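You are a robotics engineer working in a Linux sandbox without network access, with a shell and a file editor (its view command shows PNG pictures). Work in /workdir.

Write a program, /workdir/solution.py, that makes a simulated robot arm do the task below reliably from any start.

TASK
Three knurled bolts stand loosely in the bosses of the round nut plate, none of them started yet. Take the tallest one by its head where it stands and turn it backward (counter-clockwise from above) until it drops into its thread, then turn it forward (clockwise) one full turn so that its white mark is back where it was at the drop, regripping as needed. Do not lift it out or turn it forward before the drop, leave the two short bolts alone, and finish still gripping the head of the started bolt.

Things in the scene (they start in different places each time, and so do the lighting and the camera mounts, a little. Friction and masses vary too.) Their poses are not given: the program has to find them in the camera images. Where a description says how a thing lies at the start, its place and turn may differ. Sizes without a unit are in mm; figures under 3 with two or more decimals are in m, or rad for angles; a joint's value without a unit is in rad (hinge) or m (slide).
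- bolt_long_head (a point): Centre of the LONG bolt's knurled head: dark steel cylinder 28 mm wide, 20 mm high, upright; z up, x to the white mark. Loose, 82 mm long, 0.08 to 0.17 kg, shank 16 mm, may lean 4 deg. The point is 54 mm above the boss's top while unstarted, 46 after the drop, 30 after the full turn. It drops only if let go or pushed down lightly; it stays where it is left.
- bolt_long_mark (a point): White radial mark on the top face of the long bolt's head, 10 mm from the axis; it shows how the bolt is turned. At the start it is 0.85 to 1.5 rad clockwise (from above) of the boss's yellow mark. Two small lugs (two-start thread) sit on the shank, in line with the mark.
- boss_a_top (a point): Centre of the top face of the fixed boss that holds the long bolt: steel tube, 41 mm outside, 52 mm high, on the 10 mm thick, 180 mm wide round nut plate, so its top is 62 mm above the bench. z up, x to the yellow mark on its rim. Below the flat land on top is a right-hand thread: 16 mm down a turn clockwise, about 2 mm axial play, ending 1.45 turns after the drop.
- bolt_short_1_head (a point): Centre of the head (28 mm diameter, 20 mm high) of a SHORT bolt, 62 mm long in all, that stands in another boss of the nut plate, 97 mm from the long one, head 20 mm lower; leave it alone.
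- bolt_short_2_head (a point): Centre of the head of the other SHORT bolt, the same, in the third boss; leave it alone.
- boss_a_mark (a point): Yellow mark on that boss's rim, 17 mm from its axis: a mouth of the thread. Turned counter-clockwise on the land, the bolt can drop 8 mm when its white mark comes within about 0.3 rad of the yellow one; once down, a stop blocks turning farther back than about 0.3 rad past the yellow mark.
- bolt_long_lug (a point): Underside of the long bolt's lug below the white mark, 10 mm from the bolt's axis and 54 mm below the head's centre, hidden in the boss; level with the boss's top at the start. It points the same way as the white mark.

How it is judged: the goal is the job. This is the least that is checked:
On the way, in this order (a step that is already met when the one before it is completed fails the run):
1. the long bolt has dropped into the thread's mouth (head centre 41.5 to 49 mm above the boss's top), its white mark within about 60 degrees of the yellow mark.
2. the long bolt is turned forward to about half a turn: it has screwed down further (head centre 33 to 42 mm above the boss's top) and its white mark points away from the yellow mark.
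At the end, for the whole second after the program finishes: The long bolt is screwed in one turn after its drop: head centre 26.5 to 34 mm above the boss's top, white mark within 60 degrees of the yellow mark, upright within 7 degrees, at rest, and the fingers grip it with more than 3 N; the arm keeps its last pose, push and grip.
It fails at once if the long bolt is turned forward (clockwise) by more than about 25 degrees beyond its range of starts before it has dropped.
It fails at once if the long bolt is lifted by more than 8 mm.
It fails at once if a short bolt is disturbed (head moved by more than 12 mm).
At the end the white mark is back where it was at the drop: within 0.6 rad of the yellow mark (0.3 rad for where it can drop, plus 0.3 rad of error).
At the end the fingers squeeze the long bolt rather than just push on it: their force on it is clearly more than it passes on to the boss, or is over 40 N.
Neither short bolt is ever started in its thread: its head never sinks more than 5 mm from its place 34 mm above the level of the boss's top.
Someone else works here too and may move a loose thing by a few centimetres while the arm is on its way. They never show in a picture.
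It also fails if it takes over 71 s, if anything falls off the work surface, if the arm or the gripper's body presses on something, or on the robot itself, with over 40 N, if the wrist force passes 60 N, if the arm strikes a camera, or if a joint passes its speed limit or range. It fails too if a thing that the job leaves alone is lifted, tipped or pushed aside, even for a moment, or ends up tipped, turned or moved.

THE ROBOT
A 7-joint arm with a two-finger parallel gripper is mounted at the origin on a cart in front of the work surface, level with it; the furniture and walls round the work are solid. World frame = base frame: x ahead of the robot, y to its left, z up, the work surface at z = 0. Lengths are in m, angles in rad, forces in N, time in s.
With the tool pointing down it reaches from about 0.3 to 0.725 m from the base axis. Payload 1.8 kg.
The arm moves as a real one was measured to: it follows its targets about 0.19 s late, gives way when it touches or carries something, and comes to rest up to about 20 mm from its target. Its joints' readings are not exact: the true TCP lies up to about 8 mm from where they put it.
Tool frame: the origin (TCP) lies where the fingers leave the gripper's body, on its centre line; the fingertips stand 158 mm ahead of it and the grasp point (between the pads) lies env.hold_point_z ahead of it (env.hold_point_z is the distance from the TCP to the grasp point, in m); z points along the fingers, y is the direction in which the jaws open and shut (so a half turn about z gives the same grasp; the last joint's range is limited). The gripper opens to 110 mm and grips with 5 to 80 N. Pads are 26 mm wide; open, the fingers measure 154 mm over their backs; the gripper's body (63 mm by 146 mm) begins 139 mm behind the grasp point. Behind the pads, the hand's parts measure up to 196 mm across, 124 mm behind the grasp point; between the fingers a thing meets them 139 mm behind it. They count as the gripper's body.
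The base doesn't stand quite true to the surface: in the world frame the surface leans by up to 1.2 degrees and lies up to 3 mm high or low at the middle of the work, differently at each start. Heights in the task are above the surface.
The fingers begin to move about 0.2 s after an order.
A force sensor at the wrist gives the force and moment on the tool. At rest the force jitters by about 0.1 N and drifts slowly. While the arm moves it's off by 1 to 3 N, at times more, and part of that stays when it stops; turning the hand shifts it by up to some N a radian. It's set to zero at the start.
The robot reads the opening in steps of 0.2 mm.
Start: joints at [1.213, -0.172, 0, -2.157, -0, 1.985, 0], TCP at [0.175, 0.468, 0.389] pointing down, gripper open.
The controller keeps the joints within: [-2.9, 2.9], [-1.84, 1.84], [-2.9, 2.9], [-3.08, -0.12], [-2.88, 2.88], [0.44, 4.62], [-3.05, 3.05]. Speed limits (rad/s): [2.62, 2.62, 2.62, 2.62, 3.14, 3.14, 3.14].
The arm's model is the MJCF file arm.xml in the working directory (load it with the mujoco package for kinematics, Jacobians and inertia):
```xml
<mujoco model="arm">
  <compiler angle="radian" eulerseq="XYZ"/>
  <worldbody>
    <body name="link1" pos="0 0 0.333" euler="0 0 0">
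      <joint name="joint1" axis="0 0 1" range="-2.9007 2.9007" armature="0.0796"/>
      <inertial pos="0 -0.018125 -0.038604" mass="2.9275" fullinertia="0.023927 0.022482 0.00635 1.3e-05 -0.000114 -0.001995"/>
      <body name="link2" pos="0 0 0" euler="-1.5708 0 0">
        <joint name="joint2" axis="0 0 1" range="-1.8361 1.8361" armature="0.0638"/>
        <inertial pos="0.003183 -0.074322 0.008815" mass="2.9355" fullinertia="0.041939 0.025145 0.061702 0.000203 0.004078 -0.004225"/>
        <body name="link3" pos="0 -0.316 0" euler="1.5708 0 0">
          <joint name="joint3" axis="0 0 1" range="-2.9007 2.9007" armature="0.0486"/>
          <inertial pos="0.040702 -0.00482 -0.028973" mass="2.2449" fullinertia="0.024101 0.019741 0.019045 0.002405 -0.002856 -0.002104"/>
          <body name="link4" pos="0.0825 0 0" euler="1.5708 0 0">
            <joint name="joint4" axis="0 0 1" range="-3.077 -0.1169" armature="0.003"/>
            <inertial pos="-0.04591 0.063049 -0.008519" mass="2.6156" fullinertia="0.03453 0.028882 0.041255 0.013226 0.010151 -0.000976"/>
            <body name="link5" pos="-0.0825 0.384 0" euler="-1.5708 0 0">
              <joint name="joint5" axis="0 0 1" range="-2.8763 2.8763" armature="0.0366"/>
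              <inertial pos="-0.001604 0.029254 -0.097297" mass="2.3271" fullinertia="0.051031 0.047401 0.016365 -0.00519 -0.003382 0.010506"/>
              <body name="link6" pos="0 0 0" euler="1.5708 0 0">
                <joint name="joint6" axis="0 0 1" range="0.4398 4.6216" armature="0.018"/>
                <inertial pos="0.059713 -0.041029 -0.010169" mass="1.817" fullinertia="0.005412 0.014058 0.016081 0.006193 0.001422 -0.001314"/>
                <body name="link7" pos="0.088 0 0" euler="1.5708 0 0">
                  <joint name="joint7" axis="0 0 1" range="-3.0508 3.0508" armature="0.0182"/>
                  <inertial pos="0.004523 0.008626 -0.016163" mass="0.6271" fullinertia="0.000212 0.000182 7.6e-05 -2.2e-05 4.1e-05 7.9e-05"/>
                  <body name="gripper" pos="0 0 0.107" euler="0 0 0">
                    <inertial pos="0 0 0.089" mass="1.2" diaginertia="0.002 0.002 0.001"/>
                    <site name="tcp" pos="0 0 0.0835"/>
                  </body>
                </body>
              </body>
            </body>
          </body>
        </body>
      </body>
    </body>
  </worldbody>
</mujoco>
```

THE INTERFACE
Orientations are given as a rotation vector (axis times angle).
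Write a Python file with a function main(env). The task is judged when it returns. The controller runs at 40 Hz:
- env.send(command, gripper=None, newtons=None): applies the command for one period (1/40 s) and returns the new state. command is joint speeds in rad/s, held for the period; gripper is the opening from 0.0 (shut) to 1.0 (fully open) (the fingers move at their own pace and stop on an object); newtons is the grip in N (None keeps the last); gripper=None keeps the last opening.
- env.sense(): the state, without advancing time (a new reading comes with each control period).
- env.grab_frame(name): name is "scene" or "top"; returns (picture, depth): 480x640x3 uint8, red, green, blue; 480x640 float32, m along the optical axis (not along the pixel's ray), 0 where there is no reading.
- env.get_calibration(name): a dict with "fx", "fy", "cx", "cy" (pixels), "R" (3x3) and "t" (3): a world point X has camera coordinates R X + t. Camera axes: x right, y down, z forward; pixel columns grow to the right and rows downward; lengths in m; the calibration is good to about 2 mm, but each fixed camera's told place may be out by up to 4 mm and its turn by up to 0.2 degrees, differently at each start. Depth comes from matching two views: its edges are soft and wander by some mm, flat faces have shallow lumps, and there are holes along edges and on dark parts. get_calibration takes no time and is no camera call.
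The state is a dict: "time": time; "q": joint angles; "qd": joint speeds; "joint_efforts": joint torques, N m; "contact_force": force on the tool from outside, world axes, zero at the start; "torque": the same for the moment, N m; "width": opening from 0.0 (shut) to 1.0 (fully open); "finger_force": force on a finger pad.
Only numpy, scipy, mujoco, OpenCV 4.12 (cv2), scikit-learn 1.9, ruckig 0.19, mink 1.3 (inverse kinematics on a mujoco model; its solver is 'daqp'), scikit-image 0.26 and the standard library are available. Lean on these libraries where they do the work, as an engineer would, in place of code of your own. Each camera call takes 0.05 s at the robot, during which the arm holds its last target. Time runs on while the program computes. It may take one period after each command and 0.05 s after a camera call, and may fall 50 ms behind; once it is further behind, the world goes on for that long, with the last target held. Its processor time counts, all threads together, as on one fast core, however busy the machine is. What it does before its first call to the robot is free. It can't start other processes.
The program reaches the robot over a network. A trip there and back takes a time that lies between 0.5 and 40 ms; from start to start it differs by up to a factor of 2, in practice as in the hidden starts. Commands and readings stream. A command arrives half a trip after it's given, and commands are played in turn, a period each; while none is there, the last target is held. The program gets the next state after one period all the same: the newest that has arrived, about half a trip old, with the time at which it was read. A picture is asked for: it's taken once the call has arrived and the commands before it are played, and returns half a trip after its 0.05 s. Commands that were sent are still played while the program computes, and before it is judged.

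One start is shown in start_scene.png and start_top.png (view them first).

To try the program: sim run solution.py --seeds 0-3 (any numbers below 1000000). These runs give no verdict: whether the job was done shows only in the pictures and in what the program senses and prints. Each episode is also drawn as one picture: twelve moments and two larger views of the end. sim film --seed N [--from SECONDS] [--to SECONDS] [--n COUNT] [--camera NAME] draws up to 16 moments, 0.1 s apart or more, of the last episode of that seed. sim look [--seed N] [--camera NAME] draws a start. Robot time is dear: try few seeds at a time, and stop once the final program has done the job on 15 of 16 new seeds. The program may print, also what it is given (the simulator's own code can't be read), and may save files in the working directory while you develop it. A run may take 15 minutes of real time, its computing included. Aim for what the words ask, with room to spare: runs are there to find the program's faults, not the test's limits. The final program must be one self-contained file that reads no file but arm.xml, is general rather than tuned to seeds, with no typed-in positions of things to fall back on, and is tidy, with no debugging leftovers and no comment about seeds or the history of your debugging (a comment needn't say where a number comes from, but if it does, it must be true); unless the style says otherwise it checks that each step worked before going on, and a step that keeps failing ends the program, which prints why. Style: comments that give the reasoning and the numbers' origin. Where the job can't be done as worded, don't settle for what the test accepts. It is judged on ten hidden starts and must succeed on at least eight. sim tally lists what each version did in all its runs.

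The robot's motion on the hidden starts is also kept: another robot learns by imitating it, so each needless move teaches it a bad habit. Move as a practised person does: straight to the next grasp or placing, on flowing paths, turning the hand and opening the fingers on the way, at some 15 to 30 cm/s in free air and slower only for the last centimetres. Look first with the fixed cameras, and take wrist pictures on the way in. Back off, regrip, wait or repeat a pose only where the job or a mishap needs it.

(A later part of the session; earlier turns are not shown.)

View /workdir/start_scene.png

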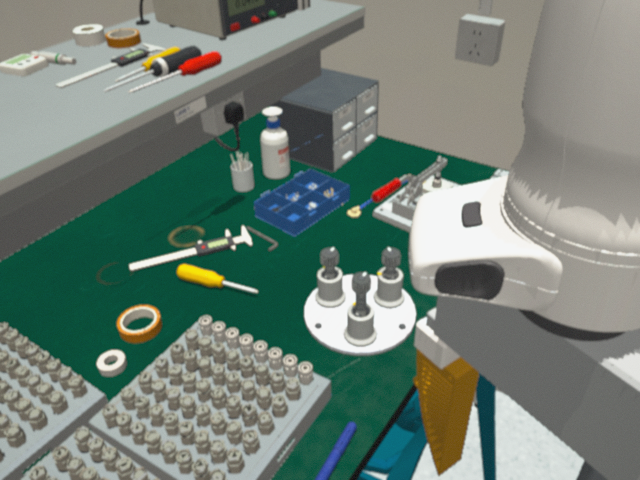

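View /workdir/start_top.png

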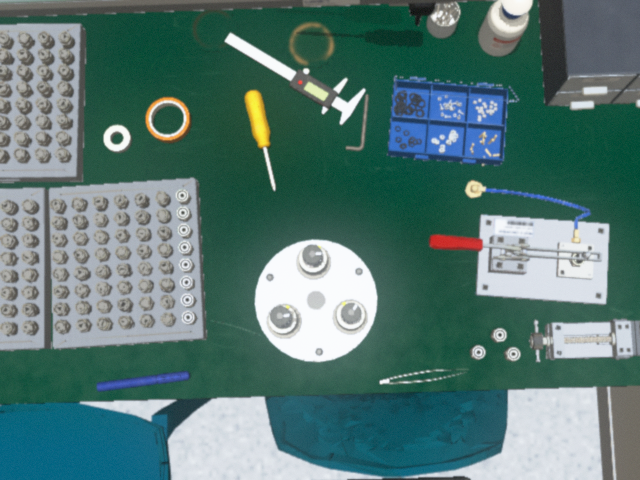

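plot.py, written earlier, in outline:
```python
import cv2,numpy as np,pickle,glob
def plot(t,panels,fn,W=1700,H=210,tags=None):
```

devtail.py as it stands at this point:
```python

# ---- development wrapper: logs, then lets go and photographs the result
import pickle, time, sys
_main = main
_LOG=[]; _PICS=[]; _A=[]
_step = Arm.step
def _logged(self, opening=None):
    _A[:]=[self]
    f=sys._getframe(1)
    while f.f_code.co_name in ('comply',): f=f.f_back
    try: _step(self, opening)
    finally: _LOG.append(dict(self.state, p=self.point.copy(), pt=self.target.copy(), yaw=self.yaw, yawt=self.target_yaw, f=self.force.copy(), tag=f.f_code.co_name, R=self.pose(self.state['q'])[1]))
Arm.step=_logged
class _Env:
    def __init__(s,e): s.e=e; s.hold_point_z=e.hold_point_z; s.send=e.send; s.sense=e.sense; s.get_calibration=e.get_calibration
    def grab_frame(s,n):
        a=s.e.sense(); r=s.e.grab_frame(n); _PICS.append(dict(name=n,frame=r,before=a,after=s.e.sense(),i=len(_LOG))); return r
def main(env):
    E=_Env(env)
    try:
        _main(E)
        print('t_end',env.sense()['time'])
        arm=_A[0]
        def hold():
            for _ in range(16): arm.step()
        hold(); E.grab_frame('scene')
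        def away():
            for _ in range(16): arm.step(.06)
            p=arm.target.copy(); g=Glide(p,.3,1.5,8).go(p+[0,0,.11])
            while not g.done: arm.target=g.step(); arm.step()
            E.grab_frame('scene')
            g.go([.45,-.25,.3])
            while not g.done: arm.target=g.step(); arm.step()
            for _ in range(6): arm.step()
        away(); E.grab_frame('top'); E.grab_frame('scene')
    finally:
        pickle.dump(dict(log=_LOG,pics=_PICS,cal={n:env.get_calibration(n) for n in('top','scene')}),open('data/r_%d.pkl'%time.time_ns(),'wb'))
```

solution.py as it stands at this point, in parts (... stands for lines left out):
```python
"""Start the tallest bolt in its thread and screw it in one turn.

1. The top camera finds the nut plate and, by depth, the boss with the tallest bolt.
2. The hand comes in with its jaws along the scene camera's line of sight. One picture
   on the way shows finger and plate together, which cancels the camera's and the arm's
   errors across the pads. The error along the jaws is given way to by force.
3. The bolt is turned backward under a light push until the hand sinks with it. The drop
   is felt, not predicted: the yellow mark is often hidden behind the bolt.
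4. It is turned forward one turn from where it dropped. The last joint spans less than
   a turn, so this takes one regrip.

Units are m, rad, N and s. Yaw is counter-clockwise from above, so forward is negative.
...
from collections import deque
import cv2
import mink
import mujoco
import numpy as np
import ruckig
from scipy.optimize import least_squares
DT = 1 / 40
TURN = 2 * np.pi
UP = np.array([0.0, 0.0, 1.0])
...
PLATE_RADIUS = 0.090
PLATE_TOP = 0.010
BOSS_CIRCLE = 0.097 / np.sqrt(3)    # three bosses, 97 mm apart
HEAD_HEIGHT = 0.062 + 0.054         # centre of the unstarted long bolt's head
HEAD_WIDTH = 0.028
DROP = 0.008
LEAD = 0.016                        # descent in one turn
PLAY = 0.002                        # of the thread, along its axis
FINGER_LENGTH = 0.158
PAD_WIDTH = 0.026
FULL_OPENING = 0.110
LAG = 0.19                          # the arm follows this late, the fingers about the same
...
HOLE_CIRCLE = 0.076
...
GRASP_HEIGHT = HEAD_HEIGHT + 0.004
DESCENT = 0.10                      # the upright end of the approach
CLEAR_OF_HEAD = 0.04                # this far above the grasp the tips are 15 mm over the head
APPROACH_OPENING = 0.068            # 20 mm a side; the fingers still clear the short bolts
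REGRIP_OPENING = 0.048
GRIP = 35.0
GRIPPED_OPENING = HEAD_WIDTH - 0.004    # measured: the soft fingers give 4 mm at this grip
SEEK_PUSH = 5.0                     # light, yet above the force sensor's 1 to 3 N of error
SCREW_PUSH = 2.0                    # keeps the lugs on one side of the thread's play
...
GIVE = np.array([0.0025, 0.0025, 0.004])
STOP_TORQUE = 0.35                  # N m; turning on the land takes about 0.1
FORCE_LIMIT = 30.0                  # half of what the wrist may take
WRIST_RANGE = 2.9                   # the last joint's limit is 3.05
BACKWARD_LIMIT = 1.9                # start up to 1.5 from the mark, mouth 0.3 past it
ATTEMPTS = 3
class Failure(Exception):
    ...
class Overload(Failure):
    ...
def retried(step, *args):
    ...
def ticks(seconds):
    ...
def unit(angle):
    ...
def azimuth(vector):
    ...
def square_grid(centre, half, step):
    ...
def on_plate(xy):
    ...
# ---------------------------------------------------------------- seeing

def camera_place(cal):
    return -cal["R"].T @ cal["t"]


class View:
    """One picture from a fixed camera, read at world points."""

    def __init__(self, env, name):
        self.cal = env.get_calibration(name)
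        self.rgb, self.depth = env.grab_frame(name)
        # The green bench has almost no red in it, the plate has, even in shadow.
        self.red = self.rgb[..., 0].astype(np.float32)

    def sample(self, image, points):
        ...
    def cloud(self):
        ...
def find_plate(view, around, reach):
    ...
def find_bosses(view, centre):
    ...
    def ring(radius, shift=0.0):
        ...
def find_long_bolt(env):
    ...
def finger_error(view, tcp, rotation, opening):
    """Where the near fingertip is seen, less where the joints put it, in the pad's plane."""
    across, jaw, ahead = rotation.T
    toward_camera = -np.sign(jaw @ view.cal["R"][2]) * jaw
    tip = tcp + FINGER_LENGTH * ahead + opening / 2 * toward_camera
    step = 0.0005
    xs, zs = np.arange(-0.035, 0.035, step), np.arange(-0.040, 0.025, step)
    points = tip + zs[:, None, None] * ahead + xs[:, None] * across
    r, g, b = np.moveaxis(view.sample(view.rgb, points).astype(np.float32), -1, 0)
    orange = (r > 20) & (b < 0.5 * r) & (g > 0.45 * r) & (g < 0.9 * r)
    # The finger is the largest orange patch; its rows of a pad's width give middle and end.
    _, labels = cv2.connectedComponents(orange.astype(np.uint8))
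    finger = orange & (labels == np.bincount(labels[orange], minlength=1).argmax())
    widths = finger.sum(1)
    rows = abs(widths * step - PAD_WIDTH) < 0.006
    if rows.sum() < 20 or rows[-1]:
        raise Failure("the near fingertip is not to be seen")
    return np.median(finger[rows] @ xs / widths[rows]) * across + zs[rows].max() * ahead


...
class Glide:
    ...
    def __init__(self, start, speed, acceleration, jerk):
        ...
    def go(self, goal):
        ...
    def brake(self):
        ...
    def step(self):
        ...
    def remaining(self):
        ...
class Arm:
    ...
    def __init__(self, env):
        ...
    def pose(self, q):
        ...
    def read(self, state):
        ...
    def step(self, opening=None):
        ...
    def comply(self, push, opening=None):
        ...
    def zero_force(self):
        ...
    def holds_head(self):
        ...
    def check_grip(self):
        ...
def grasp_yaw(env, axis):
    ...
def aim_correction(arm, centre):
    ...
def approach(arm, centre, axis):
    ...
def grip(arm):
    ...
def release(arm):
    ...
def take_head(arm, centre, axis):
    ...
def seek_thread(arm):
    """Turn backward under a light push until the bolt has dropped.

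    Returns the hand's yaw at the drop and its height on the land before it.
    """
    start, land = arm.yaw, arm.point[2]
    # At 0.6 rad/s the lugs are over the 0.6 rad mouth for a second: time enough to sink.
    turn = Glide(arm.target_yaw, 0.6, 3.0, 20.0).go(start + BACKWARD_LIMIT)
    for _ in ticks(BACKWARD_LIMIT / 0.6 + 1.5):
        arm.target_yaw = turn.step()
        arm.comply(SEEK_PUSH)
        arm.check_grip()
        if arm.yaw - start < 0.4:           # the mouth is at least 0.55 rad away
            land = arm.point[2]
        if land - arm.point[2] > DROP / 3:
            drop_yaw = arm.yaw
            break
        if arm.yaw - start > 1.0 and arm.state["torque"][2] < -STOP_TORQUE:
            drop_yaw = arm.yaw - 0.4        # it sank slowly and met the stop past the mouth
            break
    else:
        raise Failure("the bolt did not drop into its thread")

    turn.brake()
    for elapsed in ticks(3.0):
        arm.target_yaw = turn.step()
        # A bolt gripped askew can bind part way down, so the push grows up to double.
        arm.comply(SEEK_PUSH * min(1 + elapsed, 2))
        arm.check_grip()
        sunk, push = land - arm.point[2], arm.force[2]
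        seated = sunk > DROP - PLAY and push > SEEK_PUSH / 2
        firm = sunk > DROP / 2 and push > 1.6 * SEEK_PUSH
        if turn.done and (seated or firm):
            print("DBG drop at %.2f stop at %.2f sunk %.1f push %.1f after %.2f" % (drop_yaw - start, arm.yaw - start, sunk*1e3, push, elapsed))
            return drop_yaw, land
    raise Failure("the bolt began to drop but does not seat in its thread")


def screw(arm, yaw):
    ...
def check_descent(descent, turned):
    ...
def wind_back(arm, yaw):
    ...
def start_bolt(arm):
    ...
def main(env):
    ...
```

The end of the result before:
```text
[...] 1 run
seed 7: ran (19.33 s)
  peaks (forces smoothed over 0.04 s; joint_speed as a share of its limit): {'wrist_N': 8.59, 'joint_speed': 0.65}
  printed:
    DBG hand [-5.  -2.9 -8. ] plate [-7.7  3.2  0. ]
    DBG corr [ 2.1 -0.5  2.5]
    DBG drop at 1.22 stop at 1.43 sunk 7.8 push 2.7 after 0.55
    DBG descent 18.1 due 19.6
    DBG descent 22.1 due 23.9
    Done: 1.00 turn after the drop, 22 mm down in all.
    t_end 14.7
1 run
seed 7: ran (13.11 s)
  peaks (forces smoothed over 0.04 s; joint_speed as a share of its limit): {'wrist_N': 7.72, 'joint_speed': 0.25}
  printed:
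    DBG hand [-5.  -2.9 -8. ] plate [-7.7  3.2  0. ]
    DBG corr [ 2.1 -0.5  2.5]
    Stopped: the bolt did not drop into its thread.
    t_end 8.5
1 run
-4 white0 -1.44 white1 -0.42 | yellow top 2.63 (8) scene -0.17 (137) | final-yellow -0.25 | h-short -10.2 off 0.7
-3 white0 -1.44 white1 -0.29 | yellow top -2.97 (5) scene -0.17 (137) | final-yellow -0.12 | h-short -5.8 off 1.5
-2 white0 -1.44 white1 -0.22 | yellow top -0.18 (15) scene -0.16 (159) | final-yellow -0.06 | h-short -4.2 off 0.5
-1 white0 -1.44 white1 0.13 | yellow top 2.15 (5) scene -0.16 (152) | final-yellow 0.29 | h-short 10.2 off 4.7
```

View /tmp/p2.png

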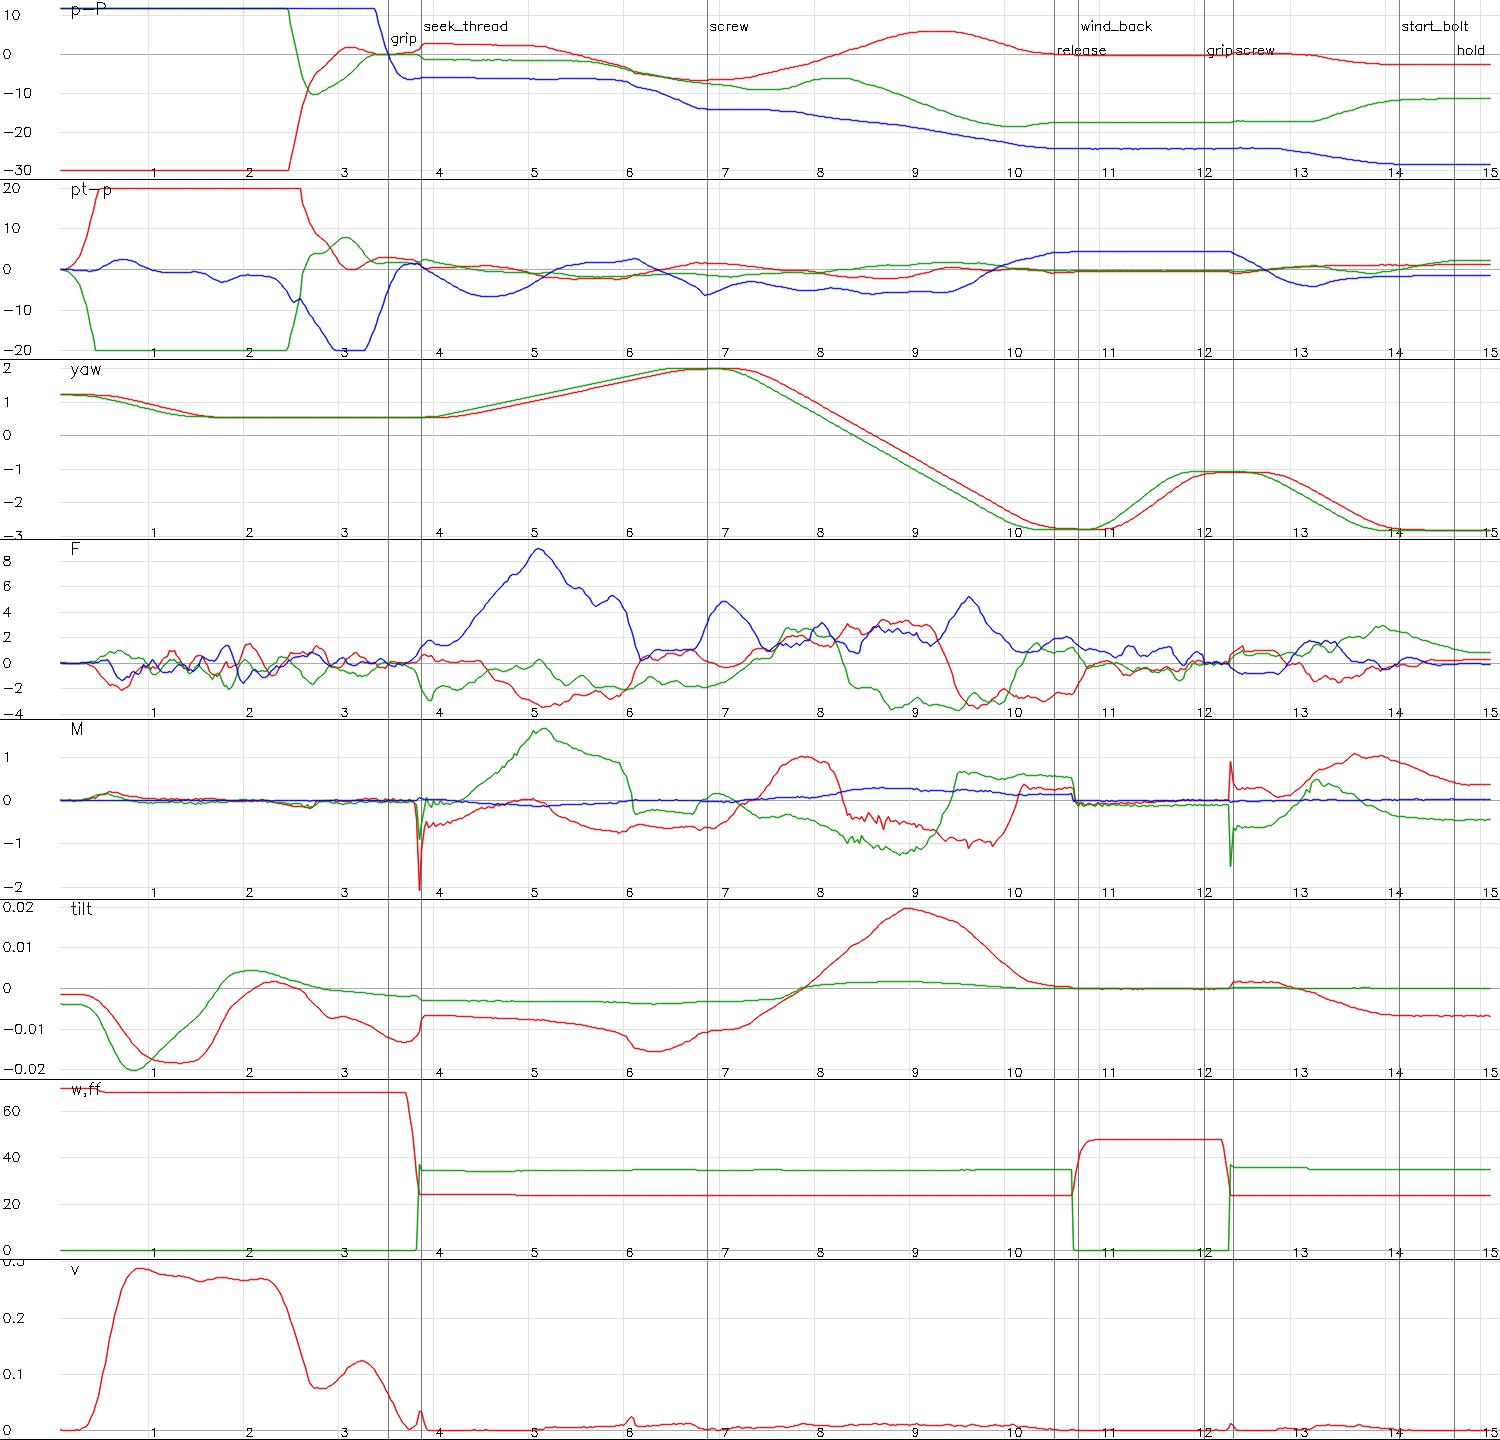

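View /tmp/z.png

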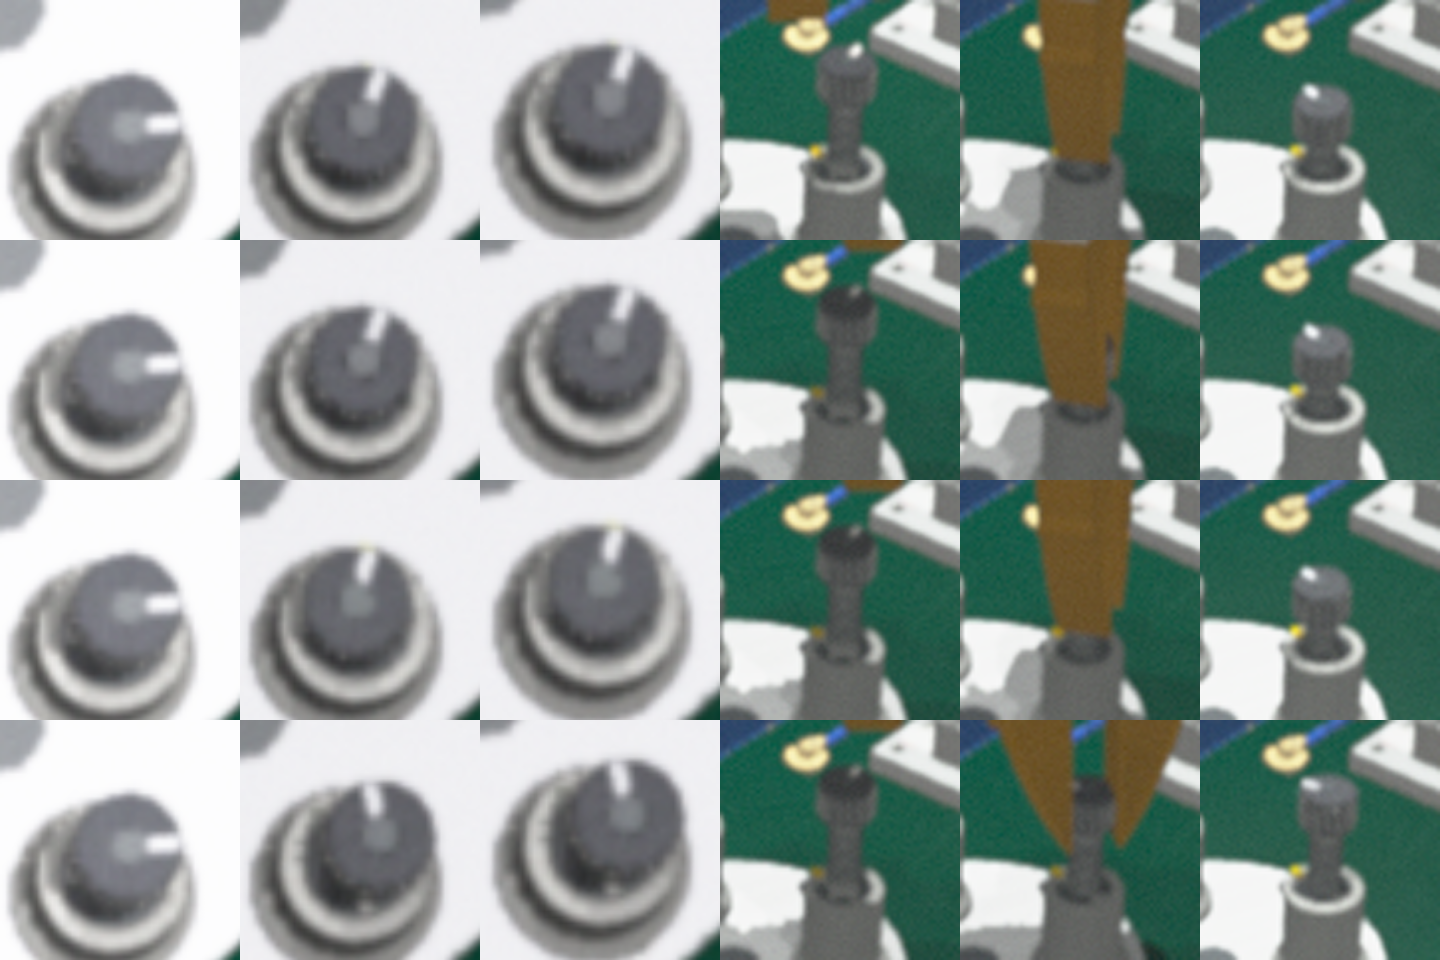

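```bash
cd /workdir; python -c "
from plot import *
d=load('r_');L=d['L'];m=np.nonzero(L['tag']=='seek_thread')[0]
for i in m[::5]: print(round(L['time'][i],2),round(L['yaw'][i]-L['yaw'][m[0]],2),round(L['yawt'][i]-L['yaw'][i],2),L['torque'][i].round(2),L['f'][i].round(1),((L['p'][i]-L['p'][m[0]])*1e3).round(1),L['width'][i]*110)
"
```

```text
3.85 0.0 0.02 [-0.08 -0.12 -0.  ] [-0.  -0.5  0.4] [0. 0. 0.] 23.77194570135747
3.98 0.0 0.03 [ 0.07 -0.04 -0.  ] [ 0.  -0.6  0. ] [-0.  -0.  -0.1] 23.77194570135747
4.1 0.01 0.07 [ 0.12  0.11 -0.  ] [-0.  -0.3  0.7] [ 0.1 -0.  -0.2] 23.77194570135747
4.22 0.04 0.11 [0.06 0.19 0.01] [-0.6 -1.   2.5] [ 0.3 -0.1 -0.2] 23.77194570135747
4.35 0.1 0.13 [ 0.04  0.28 -0.02] [-0.5 -0.6  3.7] [ 0.7 -0.1 -0.3] 23.77194570135747
4.47 0.17 0.14 [ 0.09  0.39 -0.05] [-0.  -0.5  4.5] [ 0.7 -0.5 -0.4] 23.77194570135747
4.6 0.24 0.14 [ 0.1   0.47 -0.05] [-0.9  0.   5. ] [ 0.7 -0.7 -0.5] 23.77194570135747
4.72 0.32 0.14 [ 0.07  0.52 -0.06] [-1.1 -0.3  5.5] [ 0.6 -0.9 -0.5] 23.77194570135747
4.85 0.39 0.14 [ 0.04  0.56 -0.04] [-1.2 -0.2  5.8] [ 0.6 -0.9 -0.6] 23.77194570135747
4.97 0.47 0.14 [ 0.    0.63 -0.06] [-1.3 -0.6  6. ] [ 0.5 -1.1 -0.6] 23.77194570135747
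5.1 0.54 0.14 [-0.07  0.75 -0.04] [-1.2 -0.1  6.6] [ 0.5 -1.2 -0.6] 23.77194570135747
5.22 0.62 0.14 [-0.08  1.04 -0.04] [-1.8 -0.9  6.9] [ 0.4 -1.5 -0.7] 23.77194570135747
5.35 0.69 0.14 [-0.13  1.14 -0.04] [-2.5 -1.2  7.3] [ 0.4 -1.7 -0.7] 23.77194570135747
5.48 0.77 0.14 [-0.15  1.1  -0.05] [-2.3 -0.8  7.2] [ 0.4 -1.9 -0.7] 23.77194570135747
5.6 0.84 0.14 [-0.14  0.87 -0.03] [-2.2 -0.3  6.5] [ 0.2 -2.3 -0.8] 23.77194570135747
5.72 0.92 0.14 [-0.17  0.61 -0.03] [-1.6 -0.9  5.1] [ 0.  -2.5 -0.8] 23.77194570135747
5.85 0.99 0.14 [-0.17  0.2  -0.01] [-1.6 -0.7  4.8] [-0.2 -2.7 -1. ] 23.77194570135747
5.98 1.07 0.14 [ 0.04 -0.24  0.01] [-0.1 -0.7  2.2] [-0.7 -3.  -1.6] 23.77194570135747
6.1 1.14 0.14 [ 0.07 -0.42 -0.  ] [ 0.8 -0.2  0.2] [-1.8 -3.1 -3.4] 23.77194570135747
6.22 1.22 0.14 [-0.03 -0.48 -0.01] [1.1 0.1 0.2] [-1.9 -3.1 -4.5] 23.77194570135747
6.35 1.29 0.14 [-0.02 -0.52 -0.  ] [ 0.9 -0.1  0.8] [-2.  -3.1 -5.6] 23.77194570135747
6.48 1.37 0.14 [-0.04 -0.55 -0.01] [ 1.6 -0.1  0.7] [-2.  -3.2 -6.7] 23.77194570135747
6.6 1.44 0.14 [-0.11 -0.39 -0.02] [ 1.3 -0.2  1.2] [-2.  -3.3 -8.1] 23.77194570135747
6.72 1.52 0.14 [-0.14 -0.19 -0.05] [ 0.9 -0.8  3.8] [-1.7 -3.5 -8.2] 23.77194570135747
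6.85 1.59 0.14 [-0.23 -0.   -0.07] [ 0.1 -1.3  5.2] [-1.5 -3.8 -8.2] 23.77194570135747
6.98 1.66 0.14 [-0.23  0.14 -0.09] [-0.3 -1.1  8. ] [-1.2 -4.3 -8.1] 23.77194570135747
7.1 1.74 0.13 [-0.09  0.04 -0.07] [-0.6 -0.5  9. ] [-0.9 -4.6 -7.8] 23.77194570135747
7.22 1.81 0.09 [-0.04  0.01 -0.16] [-0.4 -0.2  8. ] [-0.9 -4.6 -7.7] 23.77194570135747
7.35 1.85 0.05 [-0.05 -0.09 -0.27] [ 0.2 -0.1  6.9] [-0.9 -4.7 -7.6] 23.77194570135747
7.48 1.86 0.04 [-0.04 -0.11 -0.3 ] [ 0.2 -0.   5.9] [-0.9 -4.7 -7.6] 23.77194570135747
7.6 1.87 0.03 [-0.06 -0.11 -0.31] [ 0.1 -0.1  5.6] [-0.8 -4.7 -7.6] 23.77194570135747
7.72 1.87 0.03 [-0.07 -0.09 -0.31] [ 0.2 -0.1  5.5] [-0.8 -4.7 -7.6] 23.77194570135747
7.85 1.87 0.03 [-0.04 -0.1  -0.31] [ 0.2 -0.1  5.3] [-0.8 -4.7 -7.6] 23.77194570135747
7.98 1.87 0.03 [-0.04 -0.11 -0.31] [ 0.2 -0.1  5.3] [-0.8 -4.7 -7.6] 23.77194570135747
8.1 1.87 0.03 [-0.04 -0.12 -0.31] [ 0.2 -0.1  5.2] [-0.8 -4.7 -7.5] 23.77194570135747
8.22 1.87 0.03 [-0.02 -0.12 -0.32] [ 0.2 -0.1  5.1] [-0.8 -4.7 -7.6] 23.77194570135747
8.35 1.87 0.03 [-0.03 -0.13 -0.31] [ 0.2 -0.1  5. ] [-0.8 -4.7 -7.6] 23.77194570135747
8.48 1.87 0.03 [-0.01 -0.13 -0.32] [ 0.3 -0.1  5. ] [-0.8 -4.7 -7.5] 23.77194570135747
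```

```bash
cd /workdir; python - <<'E'
import re
s=open('solution.py').read()
s=s.replace('''            drop_yaw = arm.yaw
            break
        if arm.yaw - start > 1.0 and arm.state["torque"][2] < -STOP_TORQUE:
            drop_yaw = arm.yaw - 0.4        # it sank slowly and met the stop past the mouth
            break
    else:
        raise Failure("the bolt did not drop into its thread")

''','''            break
    else:
        raise Failure("the bolt did not drop into its thread")

    drop_yaw = arm.yaw
''')
s=re.sub(r'STOP_TORQUE.*\n','',s)
s=re.sub(r' *print\("DBG.*\n','',s)
s=s.replace('''    orange = (r > 20) & (b < 0.5 * r) & (g > 0.45 * r) & (g < 0.9 * r)
''','''    saturation = (r - b) / (r + 10)
    orange = (saturation > 0.3) & (g > 0.45 * r) & (g < 0.9 * r)
    if orange.any():    # glare pales the finger, so it sets its own bar against paler things
        orange &= saturation > 0.7 * np.median(saturation[orange])
''')
s=s.replace('''One picture
   on the way shows finger and plate together, which cancels the camera's and the arm's
   errors across the pads. The error along the jaws is given way to by force.''','''One picture
   on the way shows finger and plate together, which cancels the camera's and the arm's
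   errors across the pads. What is left, mostly along the jaws, is given way to by force.''')
open('solution.py','w').write(s)
E
sed -i 's/for _ in range(16): arm.step()$/for _ in range(40): arm.step()/' devtail.py
python margins.py 13; cat solution.py
```

```text
dark 109 | gap 16.1 n 351 | clean 0.83 circ 0.68 R 91.8 plate 142 bench 46 | rows 99 w 24.0 rgb [129, 99, 48] | shift 9 Mz -0.09 q7 2.87
dark 102 | gap 12.0 n 283 | clean 0.84 circ 0.66 R 91.2 plate 143 bench 22 | rows 99 w 26.0 rgb [141, 101, 26] | shift 2 Mz -0.12 q7 2.86
dark 103 | gap 18.6 n 356 | clean 0.82 circ 0.67 R 90.8 plate 141 bench 19 | rows 106 w 24.5 rgb [123, 89, 25] | shift 16 Mz -0.10 q7 2.86
dark 102 | gap 12.0 n 283 | clean 0.84 circ 0.65 R 91.2 plate 144 bench 22 | rows 99 w 26.0 rgb [141, 101, 26] | shift 2 Mz -0.07 q7 2.89
dark 94 | gap 15.5 n 307 | clean 0.86 circ 0.49 R 91.0 plate 118 bench 24 | rows 91 w 24.5 rgb [117, 87, 29] | shift 9 Mz -0.08 q7 2.91
dark 91 | gap 15.7 n 308 | clean 0.81 circ 0.75 R 92.0 plate 138 bench 50 | rows 91 w 24.0 rgb [120, 89, 40] | shift 5 Mz -0.06 q7 2.90
dark 103 | gap 18.6 n 356 | clean 0.82 circ 0.68 R 90.8 plate 143 bench 19 | rows 106 w 24.5 rgb [122, 89, 25] | shift 16 Mz -0.05 q7 2.90
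dark 73 | gap 20.4 n 271 | clean 0.84 circ 0.79 R 91.6 plate 181 bench 20 | rows 89 w 25.0 rgb [104, 75, 24] | shift 5 Mz -0.08 q7 2.90
dark 63 | gap 17.4 n 375 | clean 0.85 circ 0.64 R 92.3 plate 181 bench 54 | rows 89 w 25.0 rgb [133, 100, 51] | shift 3 Mz -0.07 q7 2.91
dark 92 | gap 13.8 n 285 | clean 0.83 circ 0.62 R 91.9 plate 120 bench 34 | rows 97 w 24.0 rgb [112, 85, 41] | shift 8 Mz -0.09 q7 2.85
dark 92 | gap 13.8 n 285 | clean 0.84 circ 0.74 R 91.4 plate 118 bench 37 | rows 98 w 26.8 rgb [108, 82, 40] | shift 8 Mz -0.06 q7 2.90
dark 92 | gap 13.8 n 285 | clean 0.84 circ 0.74 R 91.4 plate 118 bench 37 | rows 98 w 26.8 rgb [108, 82, 40] | shift 8 Mz -0.14 q7 2.90
dark 92 | gap 13.8 n 285 | clean 0.84 circ 0.74 R 91.4 plate 118 bench 37 | rows 98 w 26.8 rgb [108, 82, 40] | shift 8 Mz -0.32 q7 2.92
"""Start the tallest bolt in its thread and screw it in one turn.

1. The top camera finds the nut plate and, by depth, the boss with the tallest bolt.
2. The hand comes in with its jaws along the scene camera's line of sight. One picture
   on the way shows finger and plate together, which cancels the camera's and the arm's
   errors across the pads. What is left, mostly along the jaws, is given way to by force.
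3. The bolt is turned backward under a light push until the hand sinks with it. The drop
   is felt, not predicted: the yellow mark is often hidden behind the bolt.
4. It is turned forward one turn from where it dropped. The last joint spans less than
   a turn, so this takes one regrip.

Units are m, rad, N and s. Yaw is counter-clockwise from above, so forward is negative.
"""
from collections import deque

import cv2
import mink
import mujoco
import numpy as np
import ruckig
from scipy.optimize import least_squares

DT = 1 / 40
TURN = 2 * np.pi
UP = np.array([0.0, 0.0, 1.0])

# Sizes from the task.
PLATE_RADIUS = 0.090
PLATE_TOP = 0.010
BOSS_CIRCLE = 0.097 / np.sqrt(3)    # three bosses, 97 mm apart
HEAD_HEIGHT = 0.062 + 0.054         # centre of the unstarted long bolt's head
HEAD_WIDTH = 0.028
DROP = 0.008
LEAD = 0.016                        # descent in one turn
PLAY = 0.002                        # of the thread, along its axis
FINGER_LENGTH = 0.158
PAD_WIDTH = 0.026
FULL_OPENING = 0.110
LAG = 0.19                          # the arm follows this late, the fingers about the same
# Measured in the top pictures: a screw hole lies opposite each boss, at this radius.
HOLE_CIRCLE = 0.076

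# The fingertips reach 19 mm past the grasp point and the head ends 30 mm above the boss.
# Gripping 4 mm high leaves 15 mm under the tips for errors of height.
GRASP_HEIGHT = HEAD_HEIGHT + 0.004
DESCENT = 0.10                      # the upright end of the approach
CLEAR_OF_HEAD = 0.04                # this far above the grasp the tips are 15 mm over the head
APPROACH_OPENING = 0.068            # 20 mm a side; the fingers still clear the short bolts
REGRIP_OPENING = 0.048
GRIP = 35.0
GRIPPED_OPENING = HEAD_WIDTH - 0.004    # measured: the soft fingers give 4 mm at this grip
SEEK_PUSH = 5.0                     # light, yet above the force sensor's 1 to 3 N of error
SCREW_PUSH = 2.0                    # keeps the lugs on one side of the thread's play
# m/s per N of force error. The arm yields about 1 mm per N, so this settles in about
# 0.3 s; much more would ring, given the lag.
GIVE = np.array([0.0025, 0.0025, 0.004])
FORCE_LIMIT = 30.0                  # half of what the wrist may take
WRIST_RANGE = 2.9                   # the last joint's limit is 3.05
BACKWARD_LIMIT = 1.9                # start up to 1.5 from the mark, mouth 0.3 past it
ATTEMPTS = 3


class Failure(Exception):
    """A step did not work; the message says why."""


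class Overload(Failure):
    """The hand met too much force for another try to be safe."""


def retried(step, *args):
    for _ in range(ATTEMPTS - 1):
        try:
            return step(*args)
        except Overload:
            raise
        except Failure as failure:
            print(f"Trying again: {failure}.")
    return step(*args)


def ticks(seconds):
    return np.arange(0, seconds, DT)


def unit(angle):
    return np.stack([np.cos(angle), np.sin(angle)], -1)


def azimuth(vector):
    return np.arctan2(vector[1], vector[0])


def square_grid(centre, half, step):
    side = np.arange(-half, half + step / 2, step)
    return np.stack(np.meshgrid(side, side, indexing="ij"), -1) + centre


def on_plate(xy):
    return np.concatenate([xy, np.full(xy.shape[:-1] + (1,), PLATE_TOP)], -1)


# ---------------------------------------------------------------- seeing

def camera_place(cal):
    return -cal["R"].T @ cal["t"]


class View:
    """One picture from a fixed camera, read at world points."""

    def __init__(self, env, name):
        self.cal = env.get_calibration(name)
        self.rgb, self.depth = env.grab_frame(name)
        # The green bench has almost no red in it, the plate has, even in shadow.
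        self.red = self.rgb[..., 0].astype(np.float32)

    def sample(self, image, points):
        c = self.cal
        p = points @ c["R"].T + c["t"]
        pixels = p[..., :2] / p[..., 2:] * [c["fx"], c["fy"]] + [c["cx"], c["cy"]]
        return cv2.remap(image, pixels.astype(np.float32), None, cv2.INTER_LINEAR)

    def cloud(self):
        c = self.cal
        v, u = np.nonzero(self.depth)
        rays = np.stack([(u - c["cx"]) / c["fx"], (v - c["cy"]) / c["fy"], np.ones(len(u))], -1)
        return (rays * self.depth[v, u, None] - c["t"]) @ c["R"]


def find_plate(view, around, reach):
    """Centre of the plate within `reach` of `around`."""
    # Coarse: the place that is bright just inside the plate's radius and dark just outside.
    step = 0.003
    grid = square_grid(around, reach + PLATE_RADIUS + 0.012, step)
    beyond = np.linalg.norm(square_grid(0, PLATE_RADIUS + 0.012, step), axis=-1) - PLATE_RADIUS
    inner, outer = abs(beyond + 0.006) < 0.004, abs(beyond - 0.007) < 0.004
    kernel = (inner / inner.sum() - outer / outer.sum()).astype(np.float32)
    score = cv2.filter2D(np.sqrt(view.sample(view.red, on_plate(grid))), -1, kernel)
    score[np.linalg.norm(grid - around, axis=-1) > reach] = -np.inf
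    centre = grid[np.unravel_index(score.argmax(), score.shape)]

    # Fine: a circle through the rim's half-brightness points, robust to what hides the rim.
    step = 0.0005
    spokes = unit(np.linspace(0, TURN, 120, endpoint=False))
    radii = PLATE_RADIUS + np.arange(-0.010, 0.010, step)
    red = view.sample(view.red, on_plate(centre + spokes[:, None] * radii[:, None]))
    plate, bench = red[:, :6].mean(1), red[:, -6:].mean(1)
    clean = plate > 1.4 * bench + 15
    if clean.mean() > 0.25:
        share = (red - bench[:, None])[clean] / (plate - bench)[clean, None]
        rim = centre + spokes[clean] * (radii[0] + step * share.clip(0, 1).sum(1))[:, None]
        fit = least_squares(lambda c: np.linalg.norm(rim - c[:2], axis=1) - c[2],
                            [*centre, PLATE_RADIUS], loss="cauchy", f_scale=0.0007)
        on_circle = np.sum(abs(fit.fun) < 0.0015) / len(spokes)
        if on_circle > 0.25 and abs(fit.x[2] - PLATE_RADIUS) < 0.004:
            return fit.x[:2]
    raise Failure("the nut plate is not to be seen")


def find_bosses(view, centre):
    """The three bosses' axes, from the screw holes: they lie flat, so have no parallax."""
    angles = np.linspace(0, TURN, 720, endpoint=False)
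    smooth = cv2.GaussianBlur(view.red, (0, 0), 1)

    def ring(radius, shift=0.0):
        return view.sample(smooth, on_plate(centre + radius * unit(angles + shift))[None])[0]

    # A hole is darker than the plate 8 mm away on all four sides.
    gap = 0.008
    sides = [ring(HOLE_CIRCLE + gap), ring(HOLE_CIRCLE - gap),
             ring(HOLE_CIRCLE, gap / HOLE_CIRCLE), ring(HOLE_CIRCLE, -gap / HOLE_CIRCLE)]
    darkness = np.maximum(np.min(sides, 0) - ring(HOLE_CIRCLE), 0).reshape(3, -1).mean(0)
    if darkness.max() < 15:
        raise Failure("the plate's screw holes are not to be seen")
    near = darkness.argmax() + np.arange(-8, 9)
    hole = np.average(near, weights=darkness[near % len(darkness)]) * angles[1]
    return centre - BOSS_CIRCLE * unit(hole + np.arange(3) * TURN / 3)


def find_long_bolt(env):
    """Plate centre and the axis of the boss with the tallest bolt, from the top camera."""
    view = View(env, "top")
    # The search covers the bench ahead of the arm, which reaches from 0.3 to 0.725 m.
    centre = find_plate(view, np.array([0.5, 0.0]), 0.35)
    bosses = find_bosses(view, centre)
    cloud = view.cloud()
    cloud = cloud[cloud[:, 2] > HEAD_HEIGHT / 2]
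    heads = [cloud[np.linalg.norm(cloud[:, :2] - boss, axis=1) < 0.016, 2] for boss in bosses]
    if min(map(len, heads)) < 30:
        raise Failure("a boss shows no bolt")
    # Soft depth edges pull readings down, so a high percentile stands for the head's top.
    tops = np.array([np.percentile(z, 85) for z in heads])
    if tops.max() - np.median(tops) < 0.008:    # it should be 20 mm taller
        raise Failure("no bolt is clearly the tallest")
    return centre, bosses[tops.argmax()]


def finger_error(view, tcp, rotation, opening):
    """Where the near fingertip is seen, less where the joints put it, in the pad's plane."""
    across, jaw, ahead = rotation.T
    toward_camera = -np.sign(jaw @ view.cal["R"][2]) * jaw
    tip = tcp + FINGER_LENGTH * ahead + opening / 2 * toward_camera
    step = 0.0005
    xs, zs = np.arange(-0.035, 0.035, step), np.arange(-0.040, 0.025, step)
    points = tip + zs[:, None, None] * ahead + xs[:, None] * across
    r, g, b = np.moveaxis(view.sample(view.rgb, points).astype(np.float32), -1, 0)
    saturation = (r - b) / (r + 10)
    orange = (saturation > 0.3) & (g > 0.45 * r) & (g < 0.9 * r)
    if orange.any():    # glare pales the finger, so it sets its own bar against paler things
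        orange &= saturation > 0.7 * np.median(saturation[orange])
    # The finger is the largest orange patch; its rows of a pad's width give middle and end.
    _, labels = cv2.connectedComponents(orange.astype(np.uint8))
    finger = orange & (labels == np.bincount(labels[orange], minlength=1).argmax())
    widths = finger.sum(1)
    rows = abs(widths * step - PAD_WIDTH) < 0.006
    if rows.sum() < 20 or rows[-1]:
        raise Failure("the near fingertip is not to be seen")
    return np.median(finger[rows] @ xs / widths[rows]) * across + zs[rows].max() * ahead


# ---------------------------------------------------------------- moving

class Glide:
    """A jerk-limited straight motion whose goal may change on the way."""

    def __init__(self, start, speed, acceleration, jerk):
        n = np.size(start)
        self.planner = ruckig.Ruckig(n, DT)
        self.now, self.next = ruckig.InputParameter(n), ruckig.OutputParameter(n)
        self.now.synchronization = ruckig.Synchronization.Phase
        self.now.current_position = self.now.target_position = np.ravel(start).tolist()
        self.now.max_velocity = [speed] * n
        self.now.max_acceleration = [acceleration] * n
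        self.now.max_jerk = [jerk] * n
        self.done = True

    def go(self, goal):
        self.now.target_position = np.ravel(goal).tolist()
        self.done = False
        return self

    def brake(self):
        self.now.control_interface = ruckig.ControlInterface.Velocity

    def step(self):
        self.done = self.planner.update(self.now, self.next) == ruckig.Result.Finished
        self.next.pass_to_input(self.now)
        return np.squeeze(self.next.new_position)[()]

    def remaining(self):
        return np.linalg.norm(np.subtract(self.now.target_position, self.now.current_position))


class Arm:
    """Steers the grasp point and the yaw of the downward-pointing hand."""

    def __init__(self, env):
        model = mujoco.MjModel.from_xml_path("arm.xml")
        self.reading, self.command = mink.Configuration(model), mink.Configuration(model)
        self.hand = mink.FrameTask("tcp", "site", position_cost=1.0, orientation_cost=0.5)
        # Holding joint 3 keeps the elbow upright, so that yaw = joint 1 - joint 7.
        self.elbow = mink.PostureTask(model, cost=0.1 * np.eye(7)[2])
        speeds = {model.joint(i).name: 2.2 if i < 4 else 2.7 for i in range(7)}
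        self.limits = [mink.ConfigurationLimit(model), mink.VelocityLimit(model, speeds)]

        self.env = env
        self.forces = deque(maxlen=6)
        self.force_zero = np.zeros(3)
        self.read(env.sense())
        self.command.update(self.state["q"])
        self.elbow.set_target(self.state["q"])
        self.target, self.target_yaw = self.point.copy(), self.yaw

    def pose(self, q):
        self.reading.update(q)
        frame = self.reading.get_transform_frame_to_world("tcp", "site")
        return frame.translation(), frame.rotation().as_matrix()

    def read(self, state):
        self.state, q = state, state["q"]
        tcp, rotation = self.pose(q)
        self.point = tcp + self.env.hold_point_z * rotation[:, 2]
        self.yaw = np.unwrap([q[0] - q[6], azimuth(rotation[:, 0])])[1]
        self.opening = state["width"] * FULL_OPENING
        self.forces.append(state["contact_force"])
        self.force = np.mean(self.forces, 0) - self.force_zero

    def step(self, opening=None):
        """One period toward the present target."""
        down = mink.SO3.from_rpy_radians(np.pi, 0.0, self.target_yaw)
        tcp = self.target + self.env.hold_point_z * UP
        self.hand.set_target(mink.SE3.from_rotation_and_translation(down, tcp))
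        speeds = mink.solve_ik(self.command, [self.hand, self.elbow], DT, "daqp",
                               damping=1e-6, limits=self.limits)
        self.command.integrate_inplace(speeds, DT)
        gripper = None if opening is None else opening / FULL_OPENING
        self.read(self.env.send(speeds, gripper, GRIP))
        if np.linalg.norm(self.force) > FORCE_LIMIT:
            raise Overload(f"the hand met {np.linalg.norm(self.force):.0f} N")

    def comply(self, push, opening=None):
        """One period of giving way sideways while pressing down with `push`."""
        self.target = self.target + GIVE * (self.force - push * UP) * DT
        self.step(opening)

    def zero_force(self):
        self.force_zero = np.mean(self.forces, 0)
        self.force = np.zeros(3)

    def holds_head(self):
        return abs(self.opening - GRIPPED_OPENING) < 0.004 and self.state["finger_force"] > GRIP / 2

    def check_grip(self):
        if not self.holds_head():
            raise Failure("the head slipped out of the fingers")


# ---------------------------------------------------------------- the job

def grasp_yaw(env, axis):
    """The yaw that lays the jaws along the scene camera's line of sight to the bolt."""
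    yaw = azimuth(axis - camera_place(env.get_calibration("scene"))[:2]) + np.pi / 2
    # Of the two equal grasps, take the one that leaves the wrist room to turn backward.
    lowest = BACKWARD_LIMIT - WRIST_RANGE
    return azimuth(axis) - (lowest + (azimuth(axis) - yaw - lowest) % np.pi)


def aim_correction(arm, centre):
    """What to add to the top camera's aim, from one scene picture of finger and plate."""
    view = View(arm.env, "scene")
    state = arm.env.sense()
    # The picture is about one camera call (0.05 s) older than this reading.
    tcp, rotation = arm.pose(state["q"] - 0.05 * state["qd"])
    hand = finger_error(view, tcp, rotation, state["width"] * FULL_OPENING)
    plate = np.append(find_plate(view, centre, 0.07) - centre, 0.0)
    # The two cameras' errors explain up to about 25 mm; more, and the plate was moved.
    moved = plate if np.linalg.norm(plate) > 0.025 else np.zeros(3)
    # A picture says nothing along its line of sight, so correct only square to it.
    sight = on_plate(centre) + GRASP_HEIGHT * UP - camera_place(view.cal)
    mismatch = plate - moved - hand
    return moved + mismatch - sight * (mismatch @ sight) / (sight @ sight)


def approach(arm, centre, axis):
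    """One flowing move to the grasp: the descent begins as the transit runs out."""
    above = np.array([*axis, GRASP_HEIGHT + DESCENT])
    transit = Glide(arm.target, 0.21, 0.5, 2.0).go(above)   # per axis; 0.3 m/s on the diagonal
    descent = Glide(0.0, 0.13, 0.3, 1.5)
    swing = Glide(arm.target_yaw, 0.7, 1.5, 6.0).go(grasp_yaw(arm.env, axis))
    plan = deque([arm.target], maxlen=round(LAG / DT) + 1)
    trim = np.zeros(3)
    looked = False
    for _ in ticks(8.0):
        if not looked and transit.remaining() < 0.003:
            transit.go(above + retried(aim_correction, arm, centre))
            looked = True
        # The fingertips stay above the head until the aim is checked and nearly reached.
        if looked and transit.remaining() < 0.015:
            descent.go(DESCENT)
        elif transit.remaining() < 0.06:
            descent.go(DESCENT - CLEAR_OF_HEAD)
        plan.append(transit.step() - descent.step() * UP)
        # Friction leaves the arm some mm to the side. Correct that once it moves slowly
        # enough for its error to be told from its lag.
        speed = np.linalg.norm(plan[1] - plan[0]) / DT
        error = (plan[0] - arm.point) * [1, 1, 0] / (1 + (speed / 0.18) ** 4)
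        trim += 1.5 * error * DT
        arm.target, arm.target_yaw = plan[-1] + 0.8 * error + trim, swing.step()
        arm.step(APPROACH_OPENING)
        # Across the pads matters most. The last mm of descent pass while the fingers start.
        miss = plan[-1] - arm.point
        if (looked and transit.remaining() + descent.remaining() < 0.001
                and abs(miss[:2] @ unit(arm.yaw)) < 0.002
                and np.linalg.norm(miss[:2]) < 0.005 and abs(miss[2]) < 0.008):
            return
    raise Failure("the hand does not reach the bolt")


def grip(arm):
    """Close on the head, letting the hand be drawn onto it. A miss reopens the fingers."""
    opening = arm.opening
    for _ in ticks(1.0):
        if arm.opening > opening - 0.001:   # nothing is touched yet: zero the force sensor
            arm.zero_force()
        arm.comply(0.0, opening=0.0)
        if arm.holds_head():
            return
    closed_to = arm.opening
    release(arm)
    raise Failure(f"the fingers closed to {closed_to * 1000:.0f} mm without gripping the head")


def release(arm):
    for _ in ticks(1.0):
        arm.step(REGRIP_OPENING)
        if arm.opening > HEAD_WIDTH + 0.002:
            return
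    raise Failure("the fingers do not open")


def take_head(arm, centre, axis):
    approach(arm, centre, axis)
    grip(arm)


def seek_thread(arm):
    """Turn backward under a light push until the bolt has dropped.

    Returns the hand's yaw at the drop and its height on the land before it.
    """
    start, land = arm.yaw, arm.point[2]
    # At 0.6 rad/s the lugs are over the 0.6 rad mouth for a second: time enough to sink.
    turn = Glide(arm.target_yaw, 0.6, 3.0, 20.0).go(start + BACKWARD_LIMIT)
    for _ in ticks(BACKWARD_LIMIT / 0.6 + 1.5):
        arm.target_yaw = turn.step()
        arm.comply(SEEK_PUSH)
        arm.check_grip()
        if arm.yaw - start < 0.4:           # the mouth is at least 0.55 rad away
            land = arm.point[2]
        if land - arm.point[2] > DROP / 3:
            break
    else:
        raise Failure("the bolt did not drop into its thread")

    drop_yaw = arm.yaw
    turn.brake()
    for elapsed in ticks(3.0):
        arm.target_yaw = turn.step()
        # A bolt gripped askew can bind part way down, so the push grows up to double.
        arm.comply(SEEK_PUSH * min(1 + elapsed, 2))
        arm.check_grip()
        sunk, push = land - arm.point[2], arm.force[2]
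        seated = sunk > DROP - PLAY and push > SEEK_PUSH / 2
        firm = sunk > DROP / 2 and push > 1.6 * SEEK_PUSH
        if turn.done and (seated or firm):
            return drop_yaw, land
    raise Failure("the bolt began to drop but does not seat in its thread")


def screw(arm, yaw):
    """Turn forward to `yaw`, going down with the thread."""
    turn = Glide(arm.target_yaw, 1.6, 3.5, 20.0).go(yaw)
    while not turn.done:
        change = turn.step() - arm.target_yaw
        arm.target_yaw += change
        arm.target = arm.target + LEAD * change / TURN * UP
        # The push ends early, so that the hand does not spring down when it lets go.
        arm.comply(SCREW_PUSH if turn.remaining() > 0.8 else 0.0)
        arm.check_grip()


def check_descent(descent, turned):
    """Only a bolt that turns with the hand, in its thread, goes down by the lead."""
    due = DROP + LEAD * turned / TURN
    if abs(descent - due) > 2 * PLAY:
        raise Failure(f"the bolt went down {descent * 1000:.0f} mm, not {due * 1000:.0f} mm")


def wind_back(arm, yaw):
    """Swing the open hand backward round the head."""
    swing = Glide(arm.target_yaw, 2.2, 6.0, 40.0).go(yaw)
    while not swing.done:
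        arm.target_yaw = swing.step()
        arm.step()


def start_bolt(arm):
    centre, axis = retried(find_long_bolt, arm.env)
    retried(take_head, arm, centre, axis)
    drop_yaw, land = seek_thread(arm)

    # As far as the wrist goes, then back by just what is left of the turn.
    wrist_end = azimuth(axis) - WRIST_RANGE
    screw(arm, wrist_end)
    release(arm)
    turned, descent = drop_yaw - arm.yaw, land - arm.point[2]
    check_descent(descent, turned)
    wind_back(arm, wrist_end + TURN - turned)
    retried(grip, arm)

    regrip_yaw, regrip_height = arm.yaw, arm.point[2]
    screw(arm, regrip_yaw - (TURN - turned))
    for _ in ticks(3 * LAG):                # let the arm catch up and come to rest
        arm.comply(0.0)
    arm.check_grip()
    turned += regrip_yaw - arm.yaw
    descent += regrip_height - arm.point[2]
    check_descent(descent, turned)
    if abs(turned - TURN) > 0.2:
        raise Failure(f"the bolt stopped after {turned / TURN:.2f} of a turn")
    print(f"Done: {turned / TURN:.2f} turn after the drop, {descent * 1000:.0f} mm down in all.")


def main(env):
    cv2.setNumThreads(1)
    try:
        start_bolt(Arm(env))
    except Failure as failure:
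        print(f"Stopped: {failure}.")
```

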